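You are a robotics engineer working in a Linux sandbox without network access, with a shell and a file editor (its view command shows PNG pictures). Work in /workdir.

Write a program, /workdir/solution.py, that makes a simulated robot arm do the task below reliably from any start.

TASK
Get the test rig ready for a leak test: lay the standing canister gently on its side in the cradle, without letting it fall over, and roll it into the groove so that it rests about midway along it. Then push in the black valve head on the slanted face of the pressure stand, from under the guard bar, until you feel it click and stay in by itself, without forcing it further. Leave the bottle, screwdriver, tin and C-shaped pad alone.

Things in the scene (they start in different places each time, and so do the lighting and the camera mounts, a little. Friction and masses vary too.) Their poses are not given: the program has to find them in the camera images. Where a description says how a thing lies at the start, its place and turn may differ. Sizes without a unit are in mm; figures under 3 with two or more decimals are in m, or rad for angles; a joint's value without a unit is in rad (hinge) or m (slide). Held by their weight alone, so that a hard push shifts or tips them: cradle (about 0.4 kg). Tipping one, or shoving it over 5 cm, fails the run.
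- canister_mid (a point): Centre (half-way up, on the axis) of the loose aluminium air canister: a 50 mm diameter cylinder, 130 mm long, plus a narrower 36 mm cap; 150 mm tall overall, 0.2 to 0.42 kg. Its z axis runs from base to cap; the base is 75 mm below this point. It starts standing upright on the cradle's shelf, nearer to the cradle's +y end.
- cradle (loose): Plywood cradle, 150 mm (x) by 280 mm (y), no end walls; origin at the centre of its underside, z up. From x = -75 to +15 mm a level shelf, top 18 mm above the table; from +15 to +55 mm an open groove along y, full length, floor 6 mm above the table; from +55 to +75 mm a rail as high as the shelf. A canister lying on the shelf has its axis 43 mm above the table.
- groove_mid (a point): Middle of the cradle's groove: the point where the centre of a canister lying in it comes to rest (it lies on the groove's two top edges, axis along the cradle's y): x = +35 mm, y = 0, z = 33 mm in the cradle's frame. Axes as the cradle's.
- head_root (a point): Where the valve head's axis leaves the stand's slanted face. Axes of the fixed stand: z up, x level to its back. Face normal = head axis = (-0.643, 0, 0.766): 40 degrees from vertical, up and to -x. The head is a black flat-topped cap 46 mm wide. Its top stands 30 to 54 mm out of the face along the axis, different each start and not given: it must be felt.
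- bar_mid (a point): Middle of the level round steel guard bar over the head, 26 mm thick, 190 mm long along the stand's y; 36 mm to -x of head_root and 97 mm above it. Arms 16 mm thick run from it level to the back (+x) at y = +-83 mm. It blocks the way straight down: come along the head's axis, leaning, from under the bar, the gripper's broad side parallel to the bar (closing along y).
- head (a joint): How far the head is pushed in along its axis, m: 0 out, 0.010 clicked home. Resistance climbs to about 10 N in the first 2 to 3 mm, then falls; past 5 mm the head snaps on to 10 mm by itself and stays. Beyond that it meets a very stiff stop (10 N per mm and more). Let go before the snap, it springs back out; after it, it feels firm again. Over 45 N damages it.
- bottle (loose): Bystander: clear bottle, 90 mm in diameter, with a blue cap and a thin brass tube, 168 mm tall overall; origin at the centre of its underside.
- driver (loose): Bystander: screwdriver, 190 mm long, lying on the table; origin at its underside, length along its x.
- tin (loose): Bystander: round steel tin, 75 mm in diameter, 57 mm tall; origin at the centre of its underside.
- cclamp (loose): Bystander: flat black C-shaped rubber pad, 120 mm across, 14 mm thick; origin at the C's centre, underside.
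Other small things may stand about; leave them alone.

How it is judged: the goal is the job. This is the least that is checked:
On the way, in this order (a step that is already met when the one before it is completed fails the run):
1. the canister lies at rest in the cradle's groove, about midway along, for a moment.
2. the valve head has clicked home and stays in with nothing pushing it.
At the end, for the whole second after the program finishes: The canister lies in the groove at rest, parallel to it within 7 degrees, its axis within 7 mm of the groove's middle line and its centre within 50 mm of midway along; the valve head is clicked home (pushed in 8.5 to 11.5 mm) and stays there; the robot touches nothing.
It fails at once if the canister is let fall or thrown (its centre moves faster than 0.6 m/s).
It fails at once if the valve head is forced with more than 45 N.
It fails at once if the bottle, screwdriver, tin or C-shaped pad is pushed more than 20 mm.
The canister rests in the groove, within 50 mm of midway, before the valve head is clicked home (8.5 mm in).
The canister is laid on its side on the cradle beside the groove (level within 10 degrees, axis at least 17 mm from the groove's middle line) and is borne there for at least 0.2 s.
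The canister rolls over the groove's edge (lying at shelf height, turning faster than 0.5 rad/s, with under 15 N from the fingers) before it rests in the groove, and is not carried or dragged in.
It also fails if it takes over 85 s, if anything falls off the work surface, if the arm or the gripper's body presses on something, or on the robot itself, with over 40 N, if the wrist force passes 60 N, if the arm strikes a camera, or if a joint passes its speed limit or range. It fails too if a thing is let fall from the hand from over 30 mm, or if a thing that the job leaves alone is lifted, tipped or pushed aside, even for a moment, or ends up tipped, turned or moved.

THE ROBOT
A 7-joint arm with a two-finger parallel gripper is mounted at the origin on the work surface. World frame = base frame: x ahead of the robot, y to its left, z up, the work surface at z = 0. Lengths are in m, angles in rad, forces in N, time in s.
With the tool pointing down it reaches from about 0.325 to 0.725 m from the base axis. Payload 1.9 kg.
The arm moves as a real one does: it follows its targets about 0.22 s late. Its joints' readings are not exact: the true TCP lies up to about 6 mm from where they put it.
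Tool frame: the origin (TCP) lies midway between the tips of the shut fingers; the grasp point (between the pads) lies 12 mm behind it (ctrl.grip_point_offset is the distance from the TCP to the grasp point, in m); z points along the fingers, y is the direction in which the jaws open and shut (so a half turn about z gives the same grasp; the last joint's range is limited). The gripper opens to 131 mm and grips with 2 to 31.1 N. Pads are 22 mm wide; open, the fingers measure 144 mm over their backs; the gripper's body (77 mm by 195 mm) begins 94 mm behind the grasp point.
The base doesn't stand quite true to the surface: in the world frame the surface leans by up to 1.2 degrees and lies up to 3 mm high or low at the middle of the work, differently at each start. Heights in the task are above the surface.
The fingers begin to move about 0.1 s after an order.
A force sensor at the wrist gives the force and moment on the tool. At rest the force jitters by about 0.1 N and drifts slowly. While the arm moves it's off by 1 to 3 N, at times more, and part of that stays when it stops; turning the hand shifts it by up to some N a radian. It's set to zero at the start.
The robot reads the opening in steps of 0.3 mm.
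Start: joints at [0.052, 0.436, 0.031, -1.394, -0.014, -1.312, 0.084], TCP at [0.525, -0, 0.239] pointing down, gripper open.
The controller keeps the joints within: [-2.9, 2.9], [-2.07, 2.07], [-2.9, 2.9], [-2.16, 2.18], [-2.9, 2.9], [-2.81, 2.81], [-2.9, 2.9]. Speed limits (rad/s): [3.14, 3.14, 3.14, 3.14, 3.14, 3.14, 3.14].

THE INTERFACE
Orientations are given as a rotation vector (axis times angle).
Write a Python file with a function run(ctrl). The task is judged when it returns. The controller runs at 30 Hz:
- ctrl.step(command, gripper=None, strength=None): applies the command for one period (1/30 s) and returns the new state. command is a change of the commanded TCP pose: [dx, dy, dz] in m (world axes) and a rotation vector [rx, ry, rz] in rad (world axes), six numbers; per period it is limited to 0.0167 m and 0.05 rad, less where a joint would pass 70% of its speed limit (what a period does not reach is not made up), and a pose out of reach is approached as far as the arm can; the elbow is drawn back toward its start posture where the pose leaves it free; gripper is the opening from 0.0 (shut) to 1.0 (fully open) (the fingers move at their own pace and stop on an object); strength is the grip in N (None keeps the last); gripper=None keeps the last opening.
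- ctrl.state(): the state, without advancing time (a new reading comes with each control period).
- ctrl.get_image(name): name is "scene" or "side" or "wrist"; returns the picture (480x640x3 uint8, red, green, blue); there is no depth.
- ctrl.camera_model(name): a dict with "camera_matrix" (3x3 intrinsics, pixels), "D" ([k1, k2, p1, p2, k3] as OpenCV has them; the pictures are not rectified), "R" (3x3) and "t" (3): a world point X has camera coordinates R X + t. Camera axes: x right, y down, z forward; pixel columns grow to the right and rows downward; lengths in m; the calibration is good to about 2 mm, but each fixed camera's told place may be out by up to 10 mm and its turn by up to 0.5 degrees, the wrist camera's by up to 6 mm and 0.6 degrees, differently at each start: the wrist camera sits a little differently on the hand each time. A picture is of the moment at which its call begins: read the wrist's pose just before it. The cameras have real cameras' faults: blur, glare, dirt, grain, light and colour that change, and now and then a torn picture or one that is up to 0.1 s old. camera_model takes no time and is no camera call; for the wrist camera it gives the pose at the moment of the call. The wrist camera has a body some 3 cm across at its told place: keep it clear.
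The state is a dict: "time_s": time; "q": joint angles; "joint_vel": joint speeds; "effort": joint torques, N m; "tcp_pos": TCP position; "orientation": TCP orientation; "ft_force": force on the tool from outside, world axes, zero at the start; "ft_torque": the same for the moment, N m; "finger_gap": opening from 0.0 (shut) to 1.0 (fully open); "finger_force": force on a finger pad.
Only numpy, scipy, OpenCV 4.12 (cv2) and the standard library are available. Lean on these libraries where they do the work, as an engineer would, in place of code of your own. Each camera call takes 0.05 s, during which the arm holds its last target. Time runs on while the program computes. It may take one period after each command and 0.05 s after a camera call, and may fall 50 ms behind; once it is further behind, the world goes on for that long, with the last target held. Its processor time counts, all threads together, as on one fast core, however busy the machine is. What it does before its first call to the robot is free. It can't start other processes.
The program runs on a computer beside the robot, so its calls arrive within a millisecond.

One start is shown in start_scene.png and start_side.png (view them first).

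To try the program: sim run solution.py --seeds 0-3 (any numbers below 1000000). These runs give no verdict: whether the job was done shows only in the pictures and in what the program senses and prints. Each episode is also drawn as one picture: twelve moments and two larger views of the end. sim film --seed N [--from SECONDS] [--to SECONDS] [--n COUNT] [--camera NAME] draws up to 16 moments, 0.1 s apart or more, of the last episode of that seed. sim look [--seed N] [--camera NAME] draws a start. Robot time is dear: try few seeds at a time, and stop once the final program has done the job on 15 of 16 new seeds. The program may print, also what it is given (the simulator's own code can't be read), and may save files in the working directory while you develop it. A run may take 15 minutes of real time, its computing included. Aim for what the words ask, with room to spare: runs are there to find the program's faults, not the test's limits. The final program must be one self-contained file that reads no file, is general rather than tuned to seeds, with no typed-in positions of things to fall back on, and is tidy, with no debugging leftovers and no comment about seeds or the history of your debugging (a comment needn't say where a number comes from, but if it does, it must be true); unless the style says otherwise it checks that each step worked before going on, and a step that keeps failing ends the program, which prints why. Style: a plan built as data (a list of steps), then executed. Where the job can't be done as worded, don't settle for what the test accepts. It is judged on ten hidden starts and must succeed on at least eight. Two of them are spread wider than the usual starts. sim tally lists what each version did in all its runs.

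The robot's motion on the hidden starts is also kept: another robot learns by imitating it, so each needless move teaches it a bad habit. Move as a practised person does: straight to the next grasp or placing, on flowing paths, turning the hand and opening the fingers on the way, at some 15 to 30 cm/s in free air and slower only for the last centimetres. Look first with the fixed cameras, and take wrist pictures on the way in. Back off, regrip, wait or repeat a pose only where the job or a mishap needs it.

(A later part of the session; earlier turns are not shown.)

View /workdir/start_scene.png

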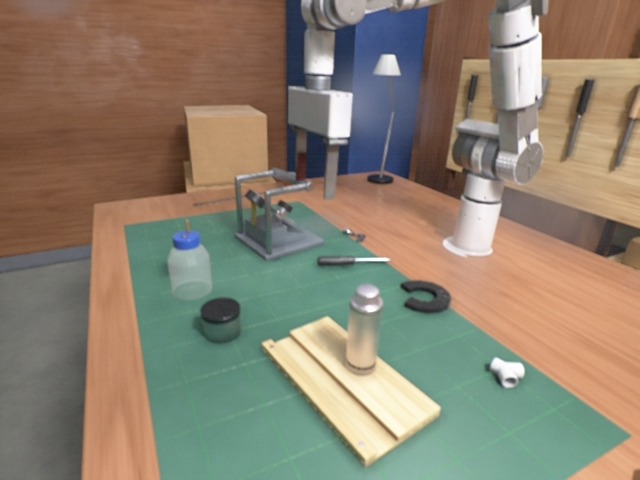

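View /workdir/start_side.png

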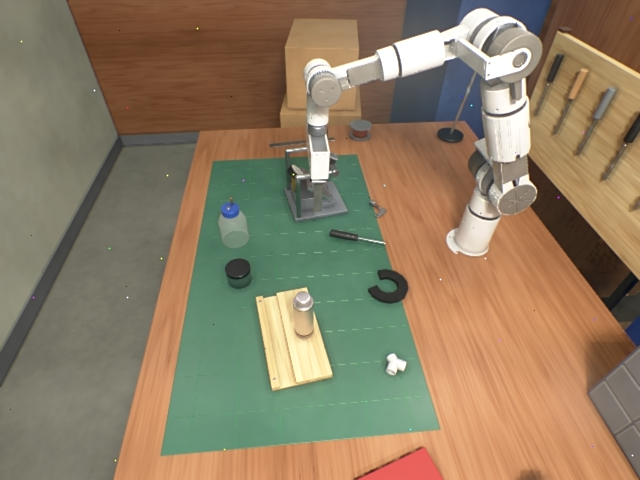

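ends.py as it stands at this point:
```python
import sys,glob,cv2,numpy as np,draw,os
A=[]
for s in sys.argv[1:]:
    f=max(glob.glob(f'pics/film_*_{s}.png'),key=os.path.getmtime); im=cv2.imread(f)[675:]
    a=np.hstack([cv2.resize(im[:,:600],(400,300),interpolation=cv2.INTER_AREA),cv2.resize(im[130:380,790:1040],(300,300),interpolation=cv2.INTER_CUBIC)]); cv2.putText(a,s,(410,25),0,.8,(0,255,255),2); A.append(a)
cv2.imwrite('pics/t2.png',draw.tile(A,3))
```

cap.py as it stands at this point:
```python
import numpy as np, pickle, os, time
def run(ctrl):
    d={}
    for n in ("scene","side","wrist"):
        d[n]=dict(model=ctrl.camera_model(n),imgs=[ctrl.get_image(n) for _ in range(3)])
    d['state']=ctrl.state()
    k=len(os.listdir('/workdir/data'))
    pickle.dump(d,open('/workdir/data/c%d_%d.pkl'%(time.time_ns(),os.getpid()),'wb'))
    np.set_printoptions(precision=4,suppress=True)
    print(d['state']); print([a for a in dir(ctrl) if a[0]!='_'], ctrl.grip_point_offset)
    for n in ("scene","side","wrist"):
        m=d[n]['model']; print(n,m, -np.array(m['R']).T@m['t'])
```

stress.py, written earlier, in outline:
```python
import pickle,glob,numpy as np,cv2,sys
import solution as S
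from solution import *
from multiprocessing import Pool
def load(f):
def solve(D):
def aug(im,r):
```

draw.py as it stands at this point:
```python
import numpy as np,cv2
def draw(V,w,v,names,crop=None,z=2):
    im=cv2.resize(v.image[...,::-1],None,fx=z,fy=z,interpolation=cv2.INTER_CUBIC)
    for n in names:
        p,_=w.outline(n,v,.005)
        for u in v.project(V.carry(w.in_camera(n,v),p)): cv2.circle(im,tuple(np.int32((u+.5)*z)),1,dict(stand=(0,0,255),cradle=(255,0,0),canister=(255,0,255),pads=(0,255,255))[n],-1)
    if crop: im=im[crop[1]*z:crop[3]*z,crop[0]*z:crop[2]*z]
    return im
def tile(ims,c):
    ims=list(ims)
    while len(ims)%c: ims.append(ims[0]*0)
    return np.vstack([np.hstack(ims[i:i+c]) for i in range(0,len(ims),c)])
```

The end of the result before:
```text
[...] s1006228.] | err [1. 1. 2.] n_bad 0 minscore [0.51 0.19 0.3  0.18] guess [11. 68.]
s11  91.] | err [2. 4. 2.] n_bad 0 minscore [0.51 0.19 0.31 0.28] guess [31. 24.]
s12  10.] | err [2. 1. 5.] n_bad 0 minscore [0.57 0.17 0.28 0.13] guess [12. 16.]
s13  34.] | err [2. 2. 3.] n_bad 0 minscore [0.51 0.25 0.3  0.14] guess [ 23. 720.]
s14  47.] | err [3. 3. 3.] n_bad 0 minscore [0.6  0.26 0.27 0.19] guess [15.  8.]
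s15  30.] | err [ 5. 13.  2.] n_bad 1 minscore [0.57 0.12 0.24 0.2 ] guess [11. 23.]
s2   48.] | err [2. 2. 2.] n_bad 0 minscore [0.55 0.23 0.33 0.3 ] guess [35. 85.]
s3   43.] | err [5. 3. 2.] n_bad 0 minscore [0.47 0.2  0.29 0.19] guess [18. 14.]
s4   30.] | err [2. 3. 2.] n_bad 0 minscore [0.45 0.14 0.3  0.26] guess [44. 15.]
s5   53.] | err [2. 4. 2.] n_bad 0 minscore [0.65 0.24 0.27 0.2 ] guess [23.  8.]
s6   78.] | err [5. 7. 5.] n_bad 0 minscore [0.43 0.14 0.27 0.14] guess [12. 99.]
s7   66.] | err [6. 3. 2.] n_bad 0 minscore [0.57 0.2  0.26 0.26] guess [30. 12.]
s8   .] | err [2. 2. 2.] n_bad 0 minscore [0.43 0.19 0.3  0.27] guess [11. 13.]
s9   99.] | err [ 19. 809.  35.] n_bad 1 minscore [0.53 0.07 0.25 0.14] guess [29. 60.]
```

```bash
cd /workdir; awk 'length>120{print FNR}' solution.py; for r in 2000-2003 2004-2007; do sim run solution.py --seeds $r | grep -v "printed\|drawn"; done; python3 ends.py $(seq 2000 2007)
```

View /workdir/pics/t2.png

```text
seed 2000: ran (16.18 s, 0.73 s of it while the program computed)
  peaks (forces smoothed over 0.04 s; joint_speed as a share of its limit): {'wrist_N': 7.92, 'joint_speed': 0.57}
    The canister lies in the groove, 2 mm from midway.
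    The valve head gave way at 8.4 N and stays in.
    Done.
seed 2001: ran (15.36 s, 0.76 s of it while the program computed)
  peaks (forces smoothed over 0.04 s; joint_speed as a share of its limit): {'wrist_N': 7.8, 'joint_speed': 0.54}
    The canister lies in the groove, 2 mm from midway.
    The valve head gave way at 8.5 N and stays in.
    Done.
seed 2002: ran (16.19 s, 0.81 s of it while the program computed)
  peaks (forces smoothed over 0.04 s; joint_speed as a share of its limit): {'wrist_N': 7.79, 'joint_speed': 0.55}
    The canister lies in the groove, 4 mm from midway.
    The valve head gave way at 8.2 N and stays in.
    Done.
seed 2003: ran (16.6 s, 0.75 s of it while the program computed)
  peaks (forces smoothed over 0.04 s; joint_speed as a share of its limit): {'wrist_N': 8.06, 'joint_speed': 0.54}
    The canister lies in the groove, 8 mm from midway.
    The valve head gave way at 7.8 N and stays in.
    Done.
4 run
seed 2004: ran (15.39 s, 0.86 s of it while the program computed)
  peaks (forces smoothed over 0.04 s; joint_speed as a share of its limit): {'wrist_N': 7.96, 'joint_speed': 0.57}
    The canister lies in the groove, 0 mm from midway.
    The valve head gave way at 7.9 N and stays in.
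    Done.
seed 2005: ran (15.86 s, 0.71 s of it while the program computed)
  peaks (forces smoothed over 0.04 s; joint_speed as a share of its limit): {'wrist_N': 8.33, 'joint_speed': 0.56}
    The canister lies in the groove, 4 mm from midway.
    The valve head gave way at 8.2 N and stays in.
    Done.
seed 2006: ran (15.67 s, 0.78 s of it while the program computed)
  peaks (forces smoothed over 0.04 s; joint_speed as a share of its limit): {'wrist_N': 8.15, 'joint_speed': 0.51}
    The canister lies in the groove, 10 mm from midway.
    The valve head gave way at 8.3 N and stays in.
    Done.
seed 2007: ran (15.23 s, 0.78 s of it while the program computed)
  peaks (forces smoothed over 0.04 s; joint_speed as a share of its limit): {'wrist_N': 8.02, 'joint_speed': 0.58}
    The canister lies in the groove, 10 mm from midway.
    The valve head gave way at 7.9 N and stays in.
    Done.
4 run
```

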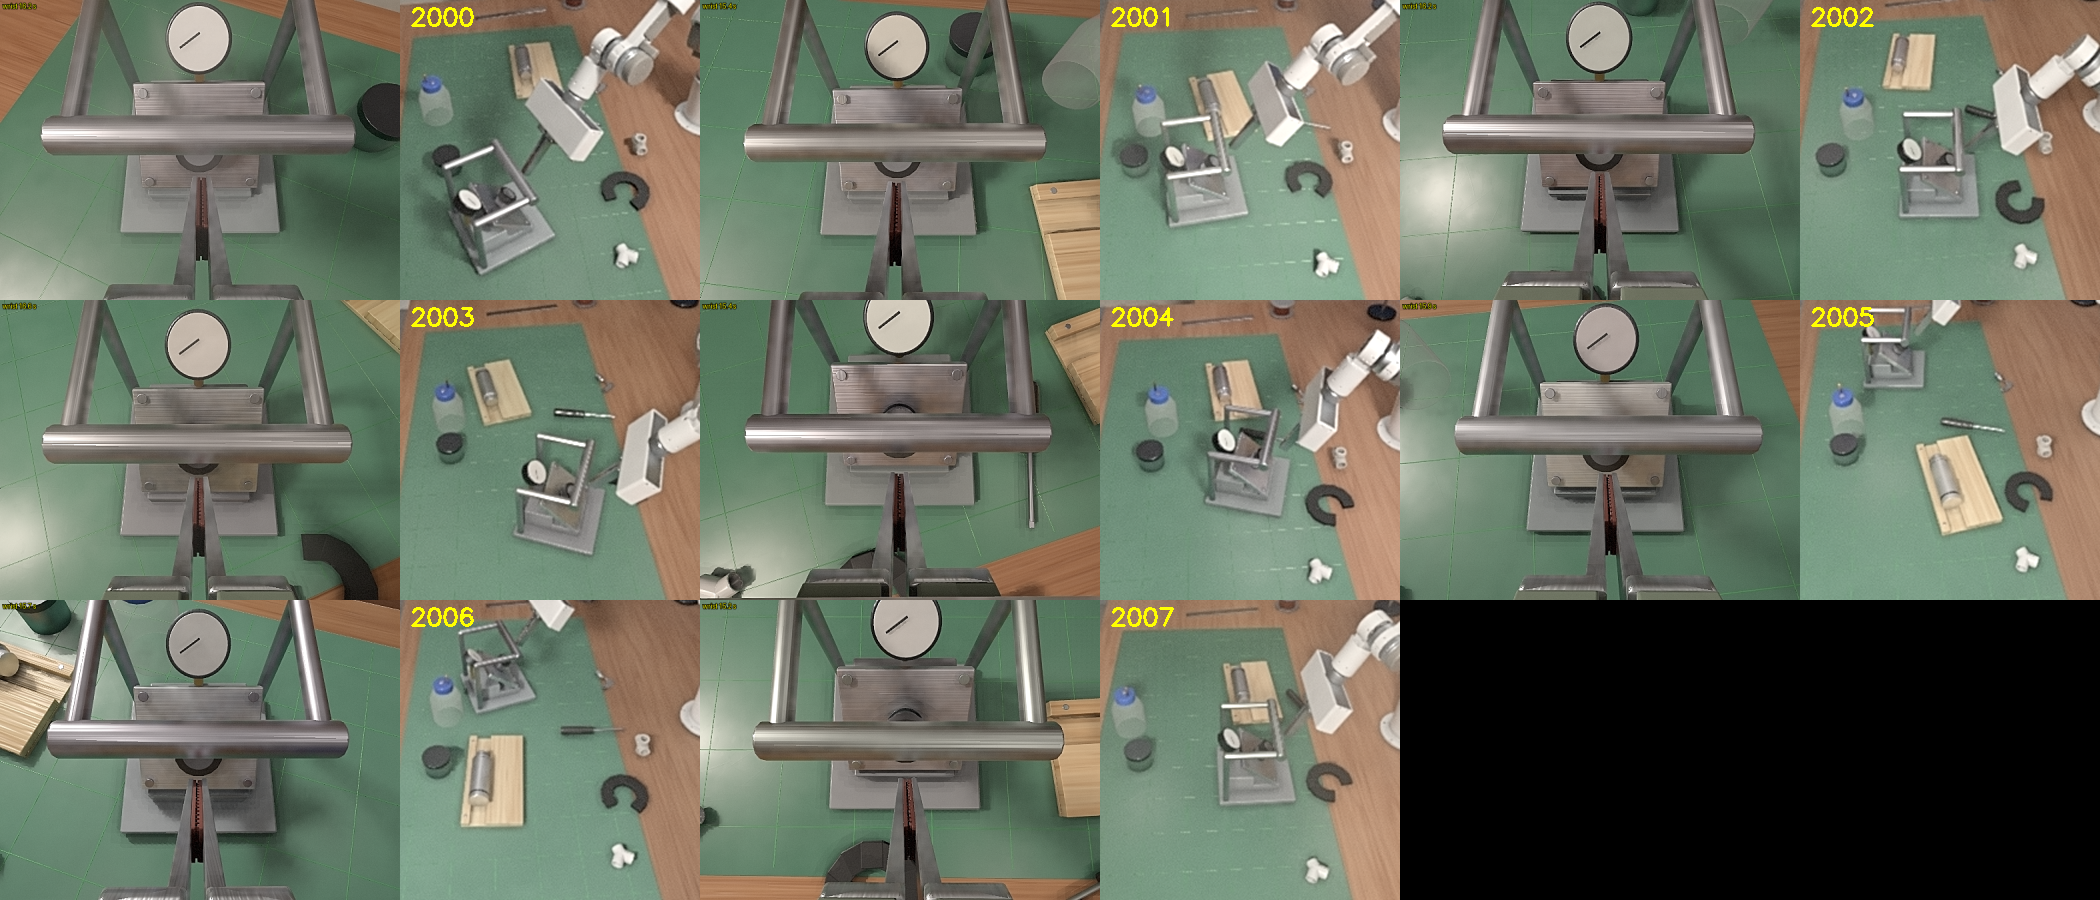

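```bash
cd /workdir; sim film --seed 2003 --from 5.5 --to 10 --n 12 --camera side; for r in 2008-2011 2012-2015; do sim run solution.py --seeds $r | grep -v "printed\|drawn"; done; python3 ends.py $(seq 2008 2015); cp $(ls -t pics/part_*2003.png|head -1) pics/t.png
```

View /workdir/pics/t2.png

View /workdir/pics/t.png

```text
picture: /workdir/pics/part_1_2003.png
seed 2008: ran (15.79 s, 0.78 s of it while the program computed)
  peaks (forces smoothed over 0.04 s; joint_speed as a share of its limit): {'wrist_N': 7.91, 'joint_speed': 0.58}
    The canister lies in the groove, 2 mm from midway.
    The valve head gave way at 8.1 N and stays in.
    Done.
seed 2009: ran (16.47 s, 0.71 s of it while the program computed)
  peaks (forces smoothed over 0.04 s; joint_speed as a share of its limit): {'wrist_N': 8.16, 'joint_speed': 0.53}
    The canister lies in the groove, 4 mm from midway.
    The valve head gave way at 8.7 N and stays in.
    Done.
seed 2010: ran (15.87 s, 0.76 s of it while the program computed)
  peaks (forces smoothed over 0.04 s; joint_speed as a share of its limit): {'wrist_N': 7.91, 'joint_speed': 0.55}
    The canister lies in the groove, 4 mm from midway.
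    The valve head gave way at 8.4 N and stays in.
    Done.
seed 2011: ran (15.12 s, 0.82 s of it while the program computed)
  peaks (forces smoothed over 0.04 s; joint_speed as a share of its limit): {'wrist_N': 7.94, 'joint_speed': 0.53}
    The canister lies in the groove, 6 mm from midway.
    The valve head gave way at 8.0 N and stays in.
    Done.
4 run
seed 2012: ran (16.47 s, 0.71 s of it while the program computed)
  peaks (forces smoothed over 0.04 s; joint_speed as a share of its limit): {'wrist_N': 8.05, 'joint_speed': 0.5}
    The canister lies in the groove, 12 mm from midway.
    The valve head gave way at 7.7 N and stays in.
    Done.
seed 2013: ran (15.61 s, 0.78 s of it while the program computed)
  peaks (forces smoothed over 0.04 s; joint_speed as a share of its limit): {'wrist_N': 7.99, 'joint_speed': 0.54}
    The canister lies in the groove, 2 mm from midway.
    The valve head gave way at 8.3 N and stays in.
    Done.
seed 2014: ran (16.02 s, 0.78 s of it while the program computed)
  peaks (forces smoothed over 0.04 s; joint_speed as a share of its limit): {'wrist_N': 8.19, 'joint_speed': 0.55}
    The canister lies in the groove, 4 mm from midway.
    The valve head gave way at 8.1 N and stays in.
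    Done.
seed 2015: ran (15.18 s, 0.75 s of it while the program computed)
  peaks (forces smoothed over 0.04 s; joint_speed as a share of its limit): {'wrist_N': 7.85, 'joint_speed': 0.7}
    The canister lies in the groove, 30 mm from midway.
    The valve head gave way at 8.6 N and stays in.
    Done.
4 run
```

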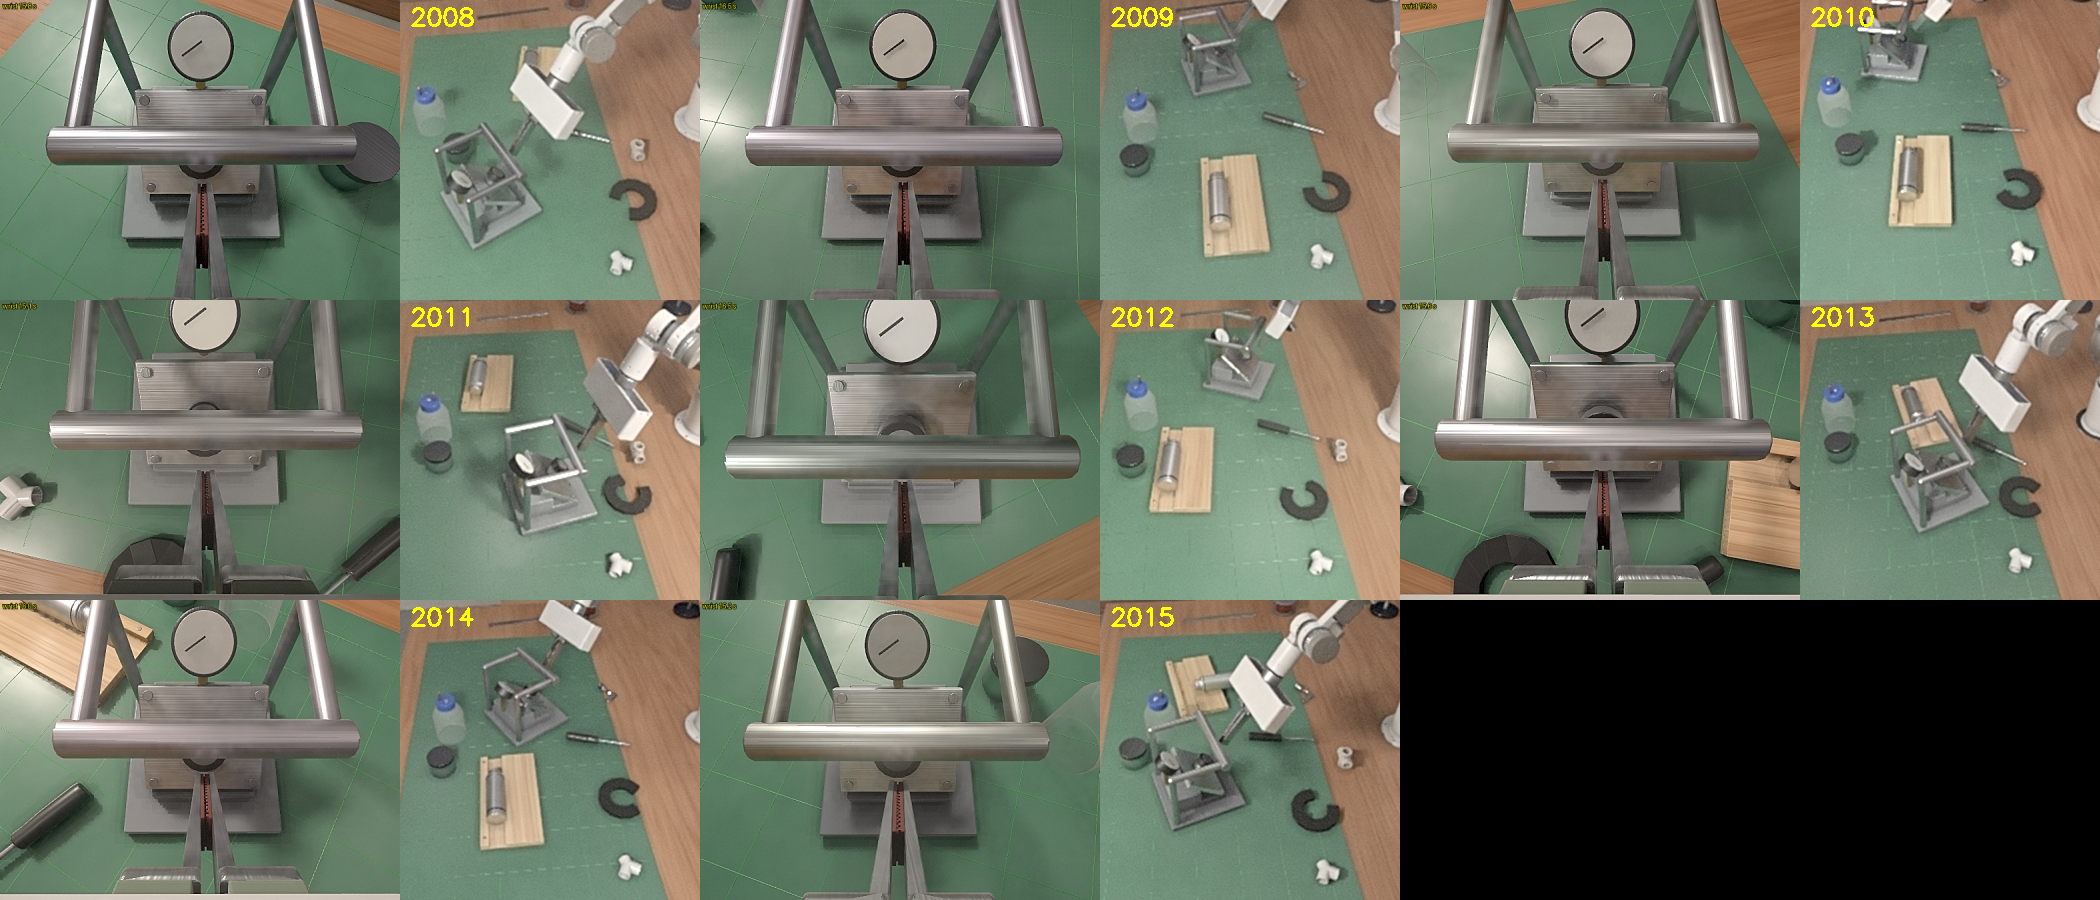

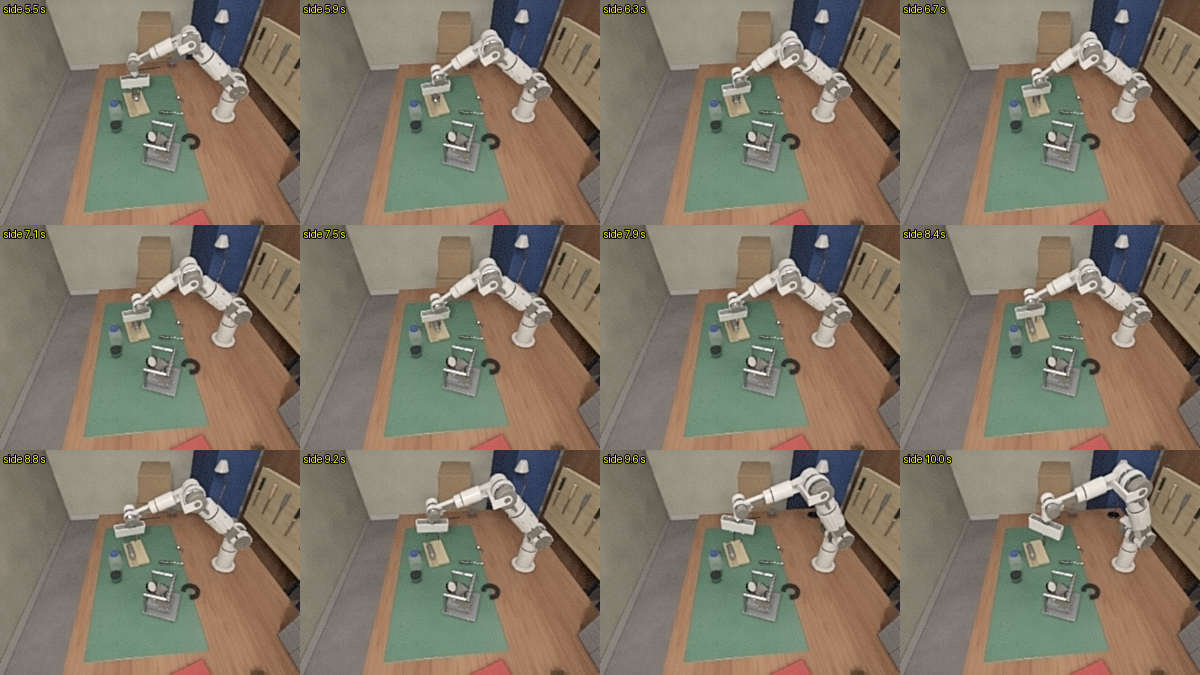

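```bash
cd /workdir; sim run cap.py --seeds 2015 >/dev/null; mv data/c1*.pkl data/s2015.pkl; cat > t.py <<'E'
from stress import *
import draw
d=pickle.load(open('data/s2015.pkl','rb'))
for k in range(3):
    D=[(n,d[n]['model'],d['state'],d[n]['imgs'][k]) for n in('scene','side','wrist')]
    w,sc,g,V=solve(D); print(sc,g,w.state['cradle'],w.state['table']*1e3)
    if k==0:
      for v,x in zip(V,D): v.image=cv2.undistort(x[3],v.K,x[1]['D'])
      N=['cradle','stand','canister']
      maps=np.array([map_colours(v) for v in V[:2]]); nm=np.clip(-maps[...,1]/.2,0,1); wood=nm*np.clip(maps[...,2]/.06-.3,0,1)
      M=cv2.resize(cv2.cvtColor(np.uint8(255*np.vstack([np.hstack(wood),np.hstack(nm)])),cv2.COLOR_GRAY2BGR),(1278,960))
      A=[draw.draw(S,w,V[0],N,(160,160,373,320),6),draw.draw(S,w,V[1],N,(200,160,413,320),6),draw.draw(S,w,V[2],N,(0,0,639,480),2),M]
cv2.imwrite('pics/t.png',cv2.resize(draw.tile(A,2),None,fx=.7,fy=.7,interpolation=cv2.INTER_AREA))
E
python3 t.py
```

View /workdir/pics/t.png

```text
[0.6  0.28 0.12 0.15] [np.float64(26.549417761043248), np.float64(13.750034174899728)] [ 0.56 -0.18  0.    0.    0.   -1.37] [-12.63  -7.44  -5.07 -15.13   8.41  -1.03]
[0.63 0.27 0.07 0.17] [np.float64(18.26072494086686), np.float64(11.00835306862924)] [ 0.66 -0.18  0.    0.    0.   -1.56] [-11.37 -10.21  -9.28 -14.15   9.72   1.77]
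[0.64 0.28 0.08 0.2 ] [np.float64(26.19320625837146), np.float64(13.626585999882451)] [ 0.66 -0.19  0.    0.    0.   -1.61] [-11.95  -7.2  -11.96 -17.55   9.59  -1.37]
```

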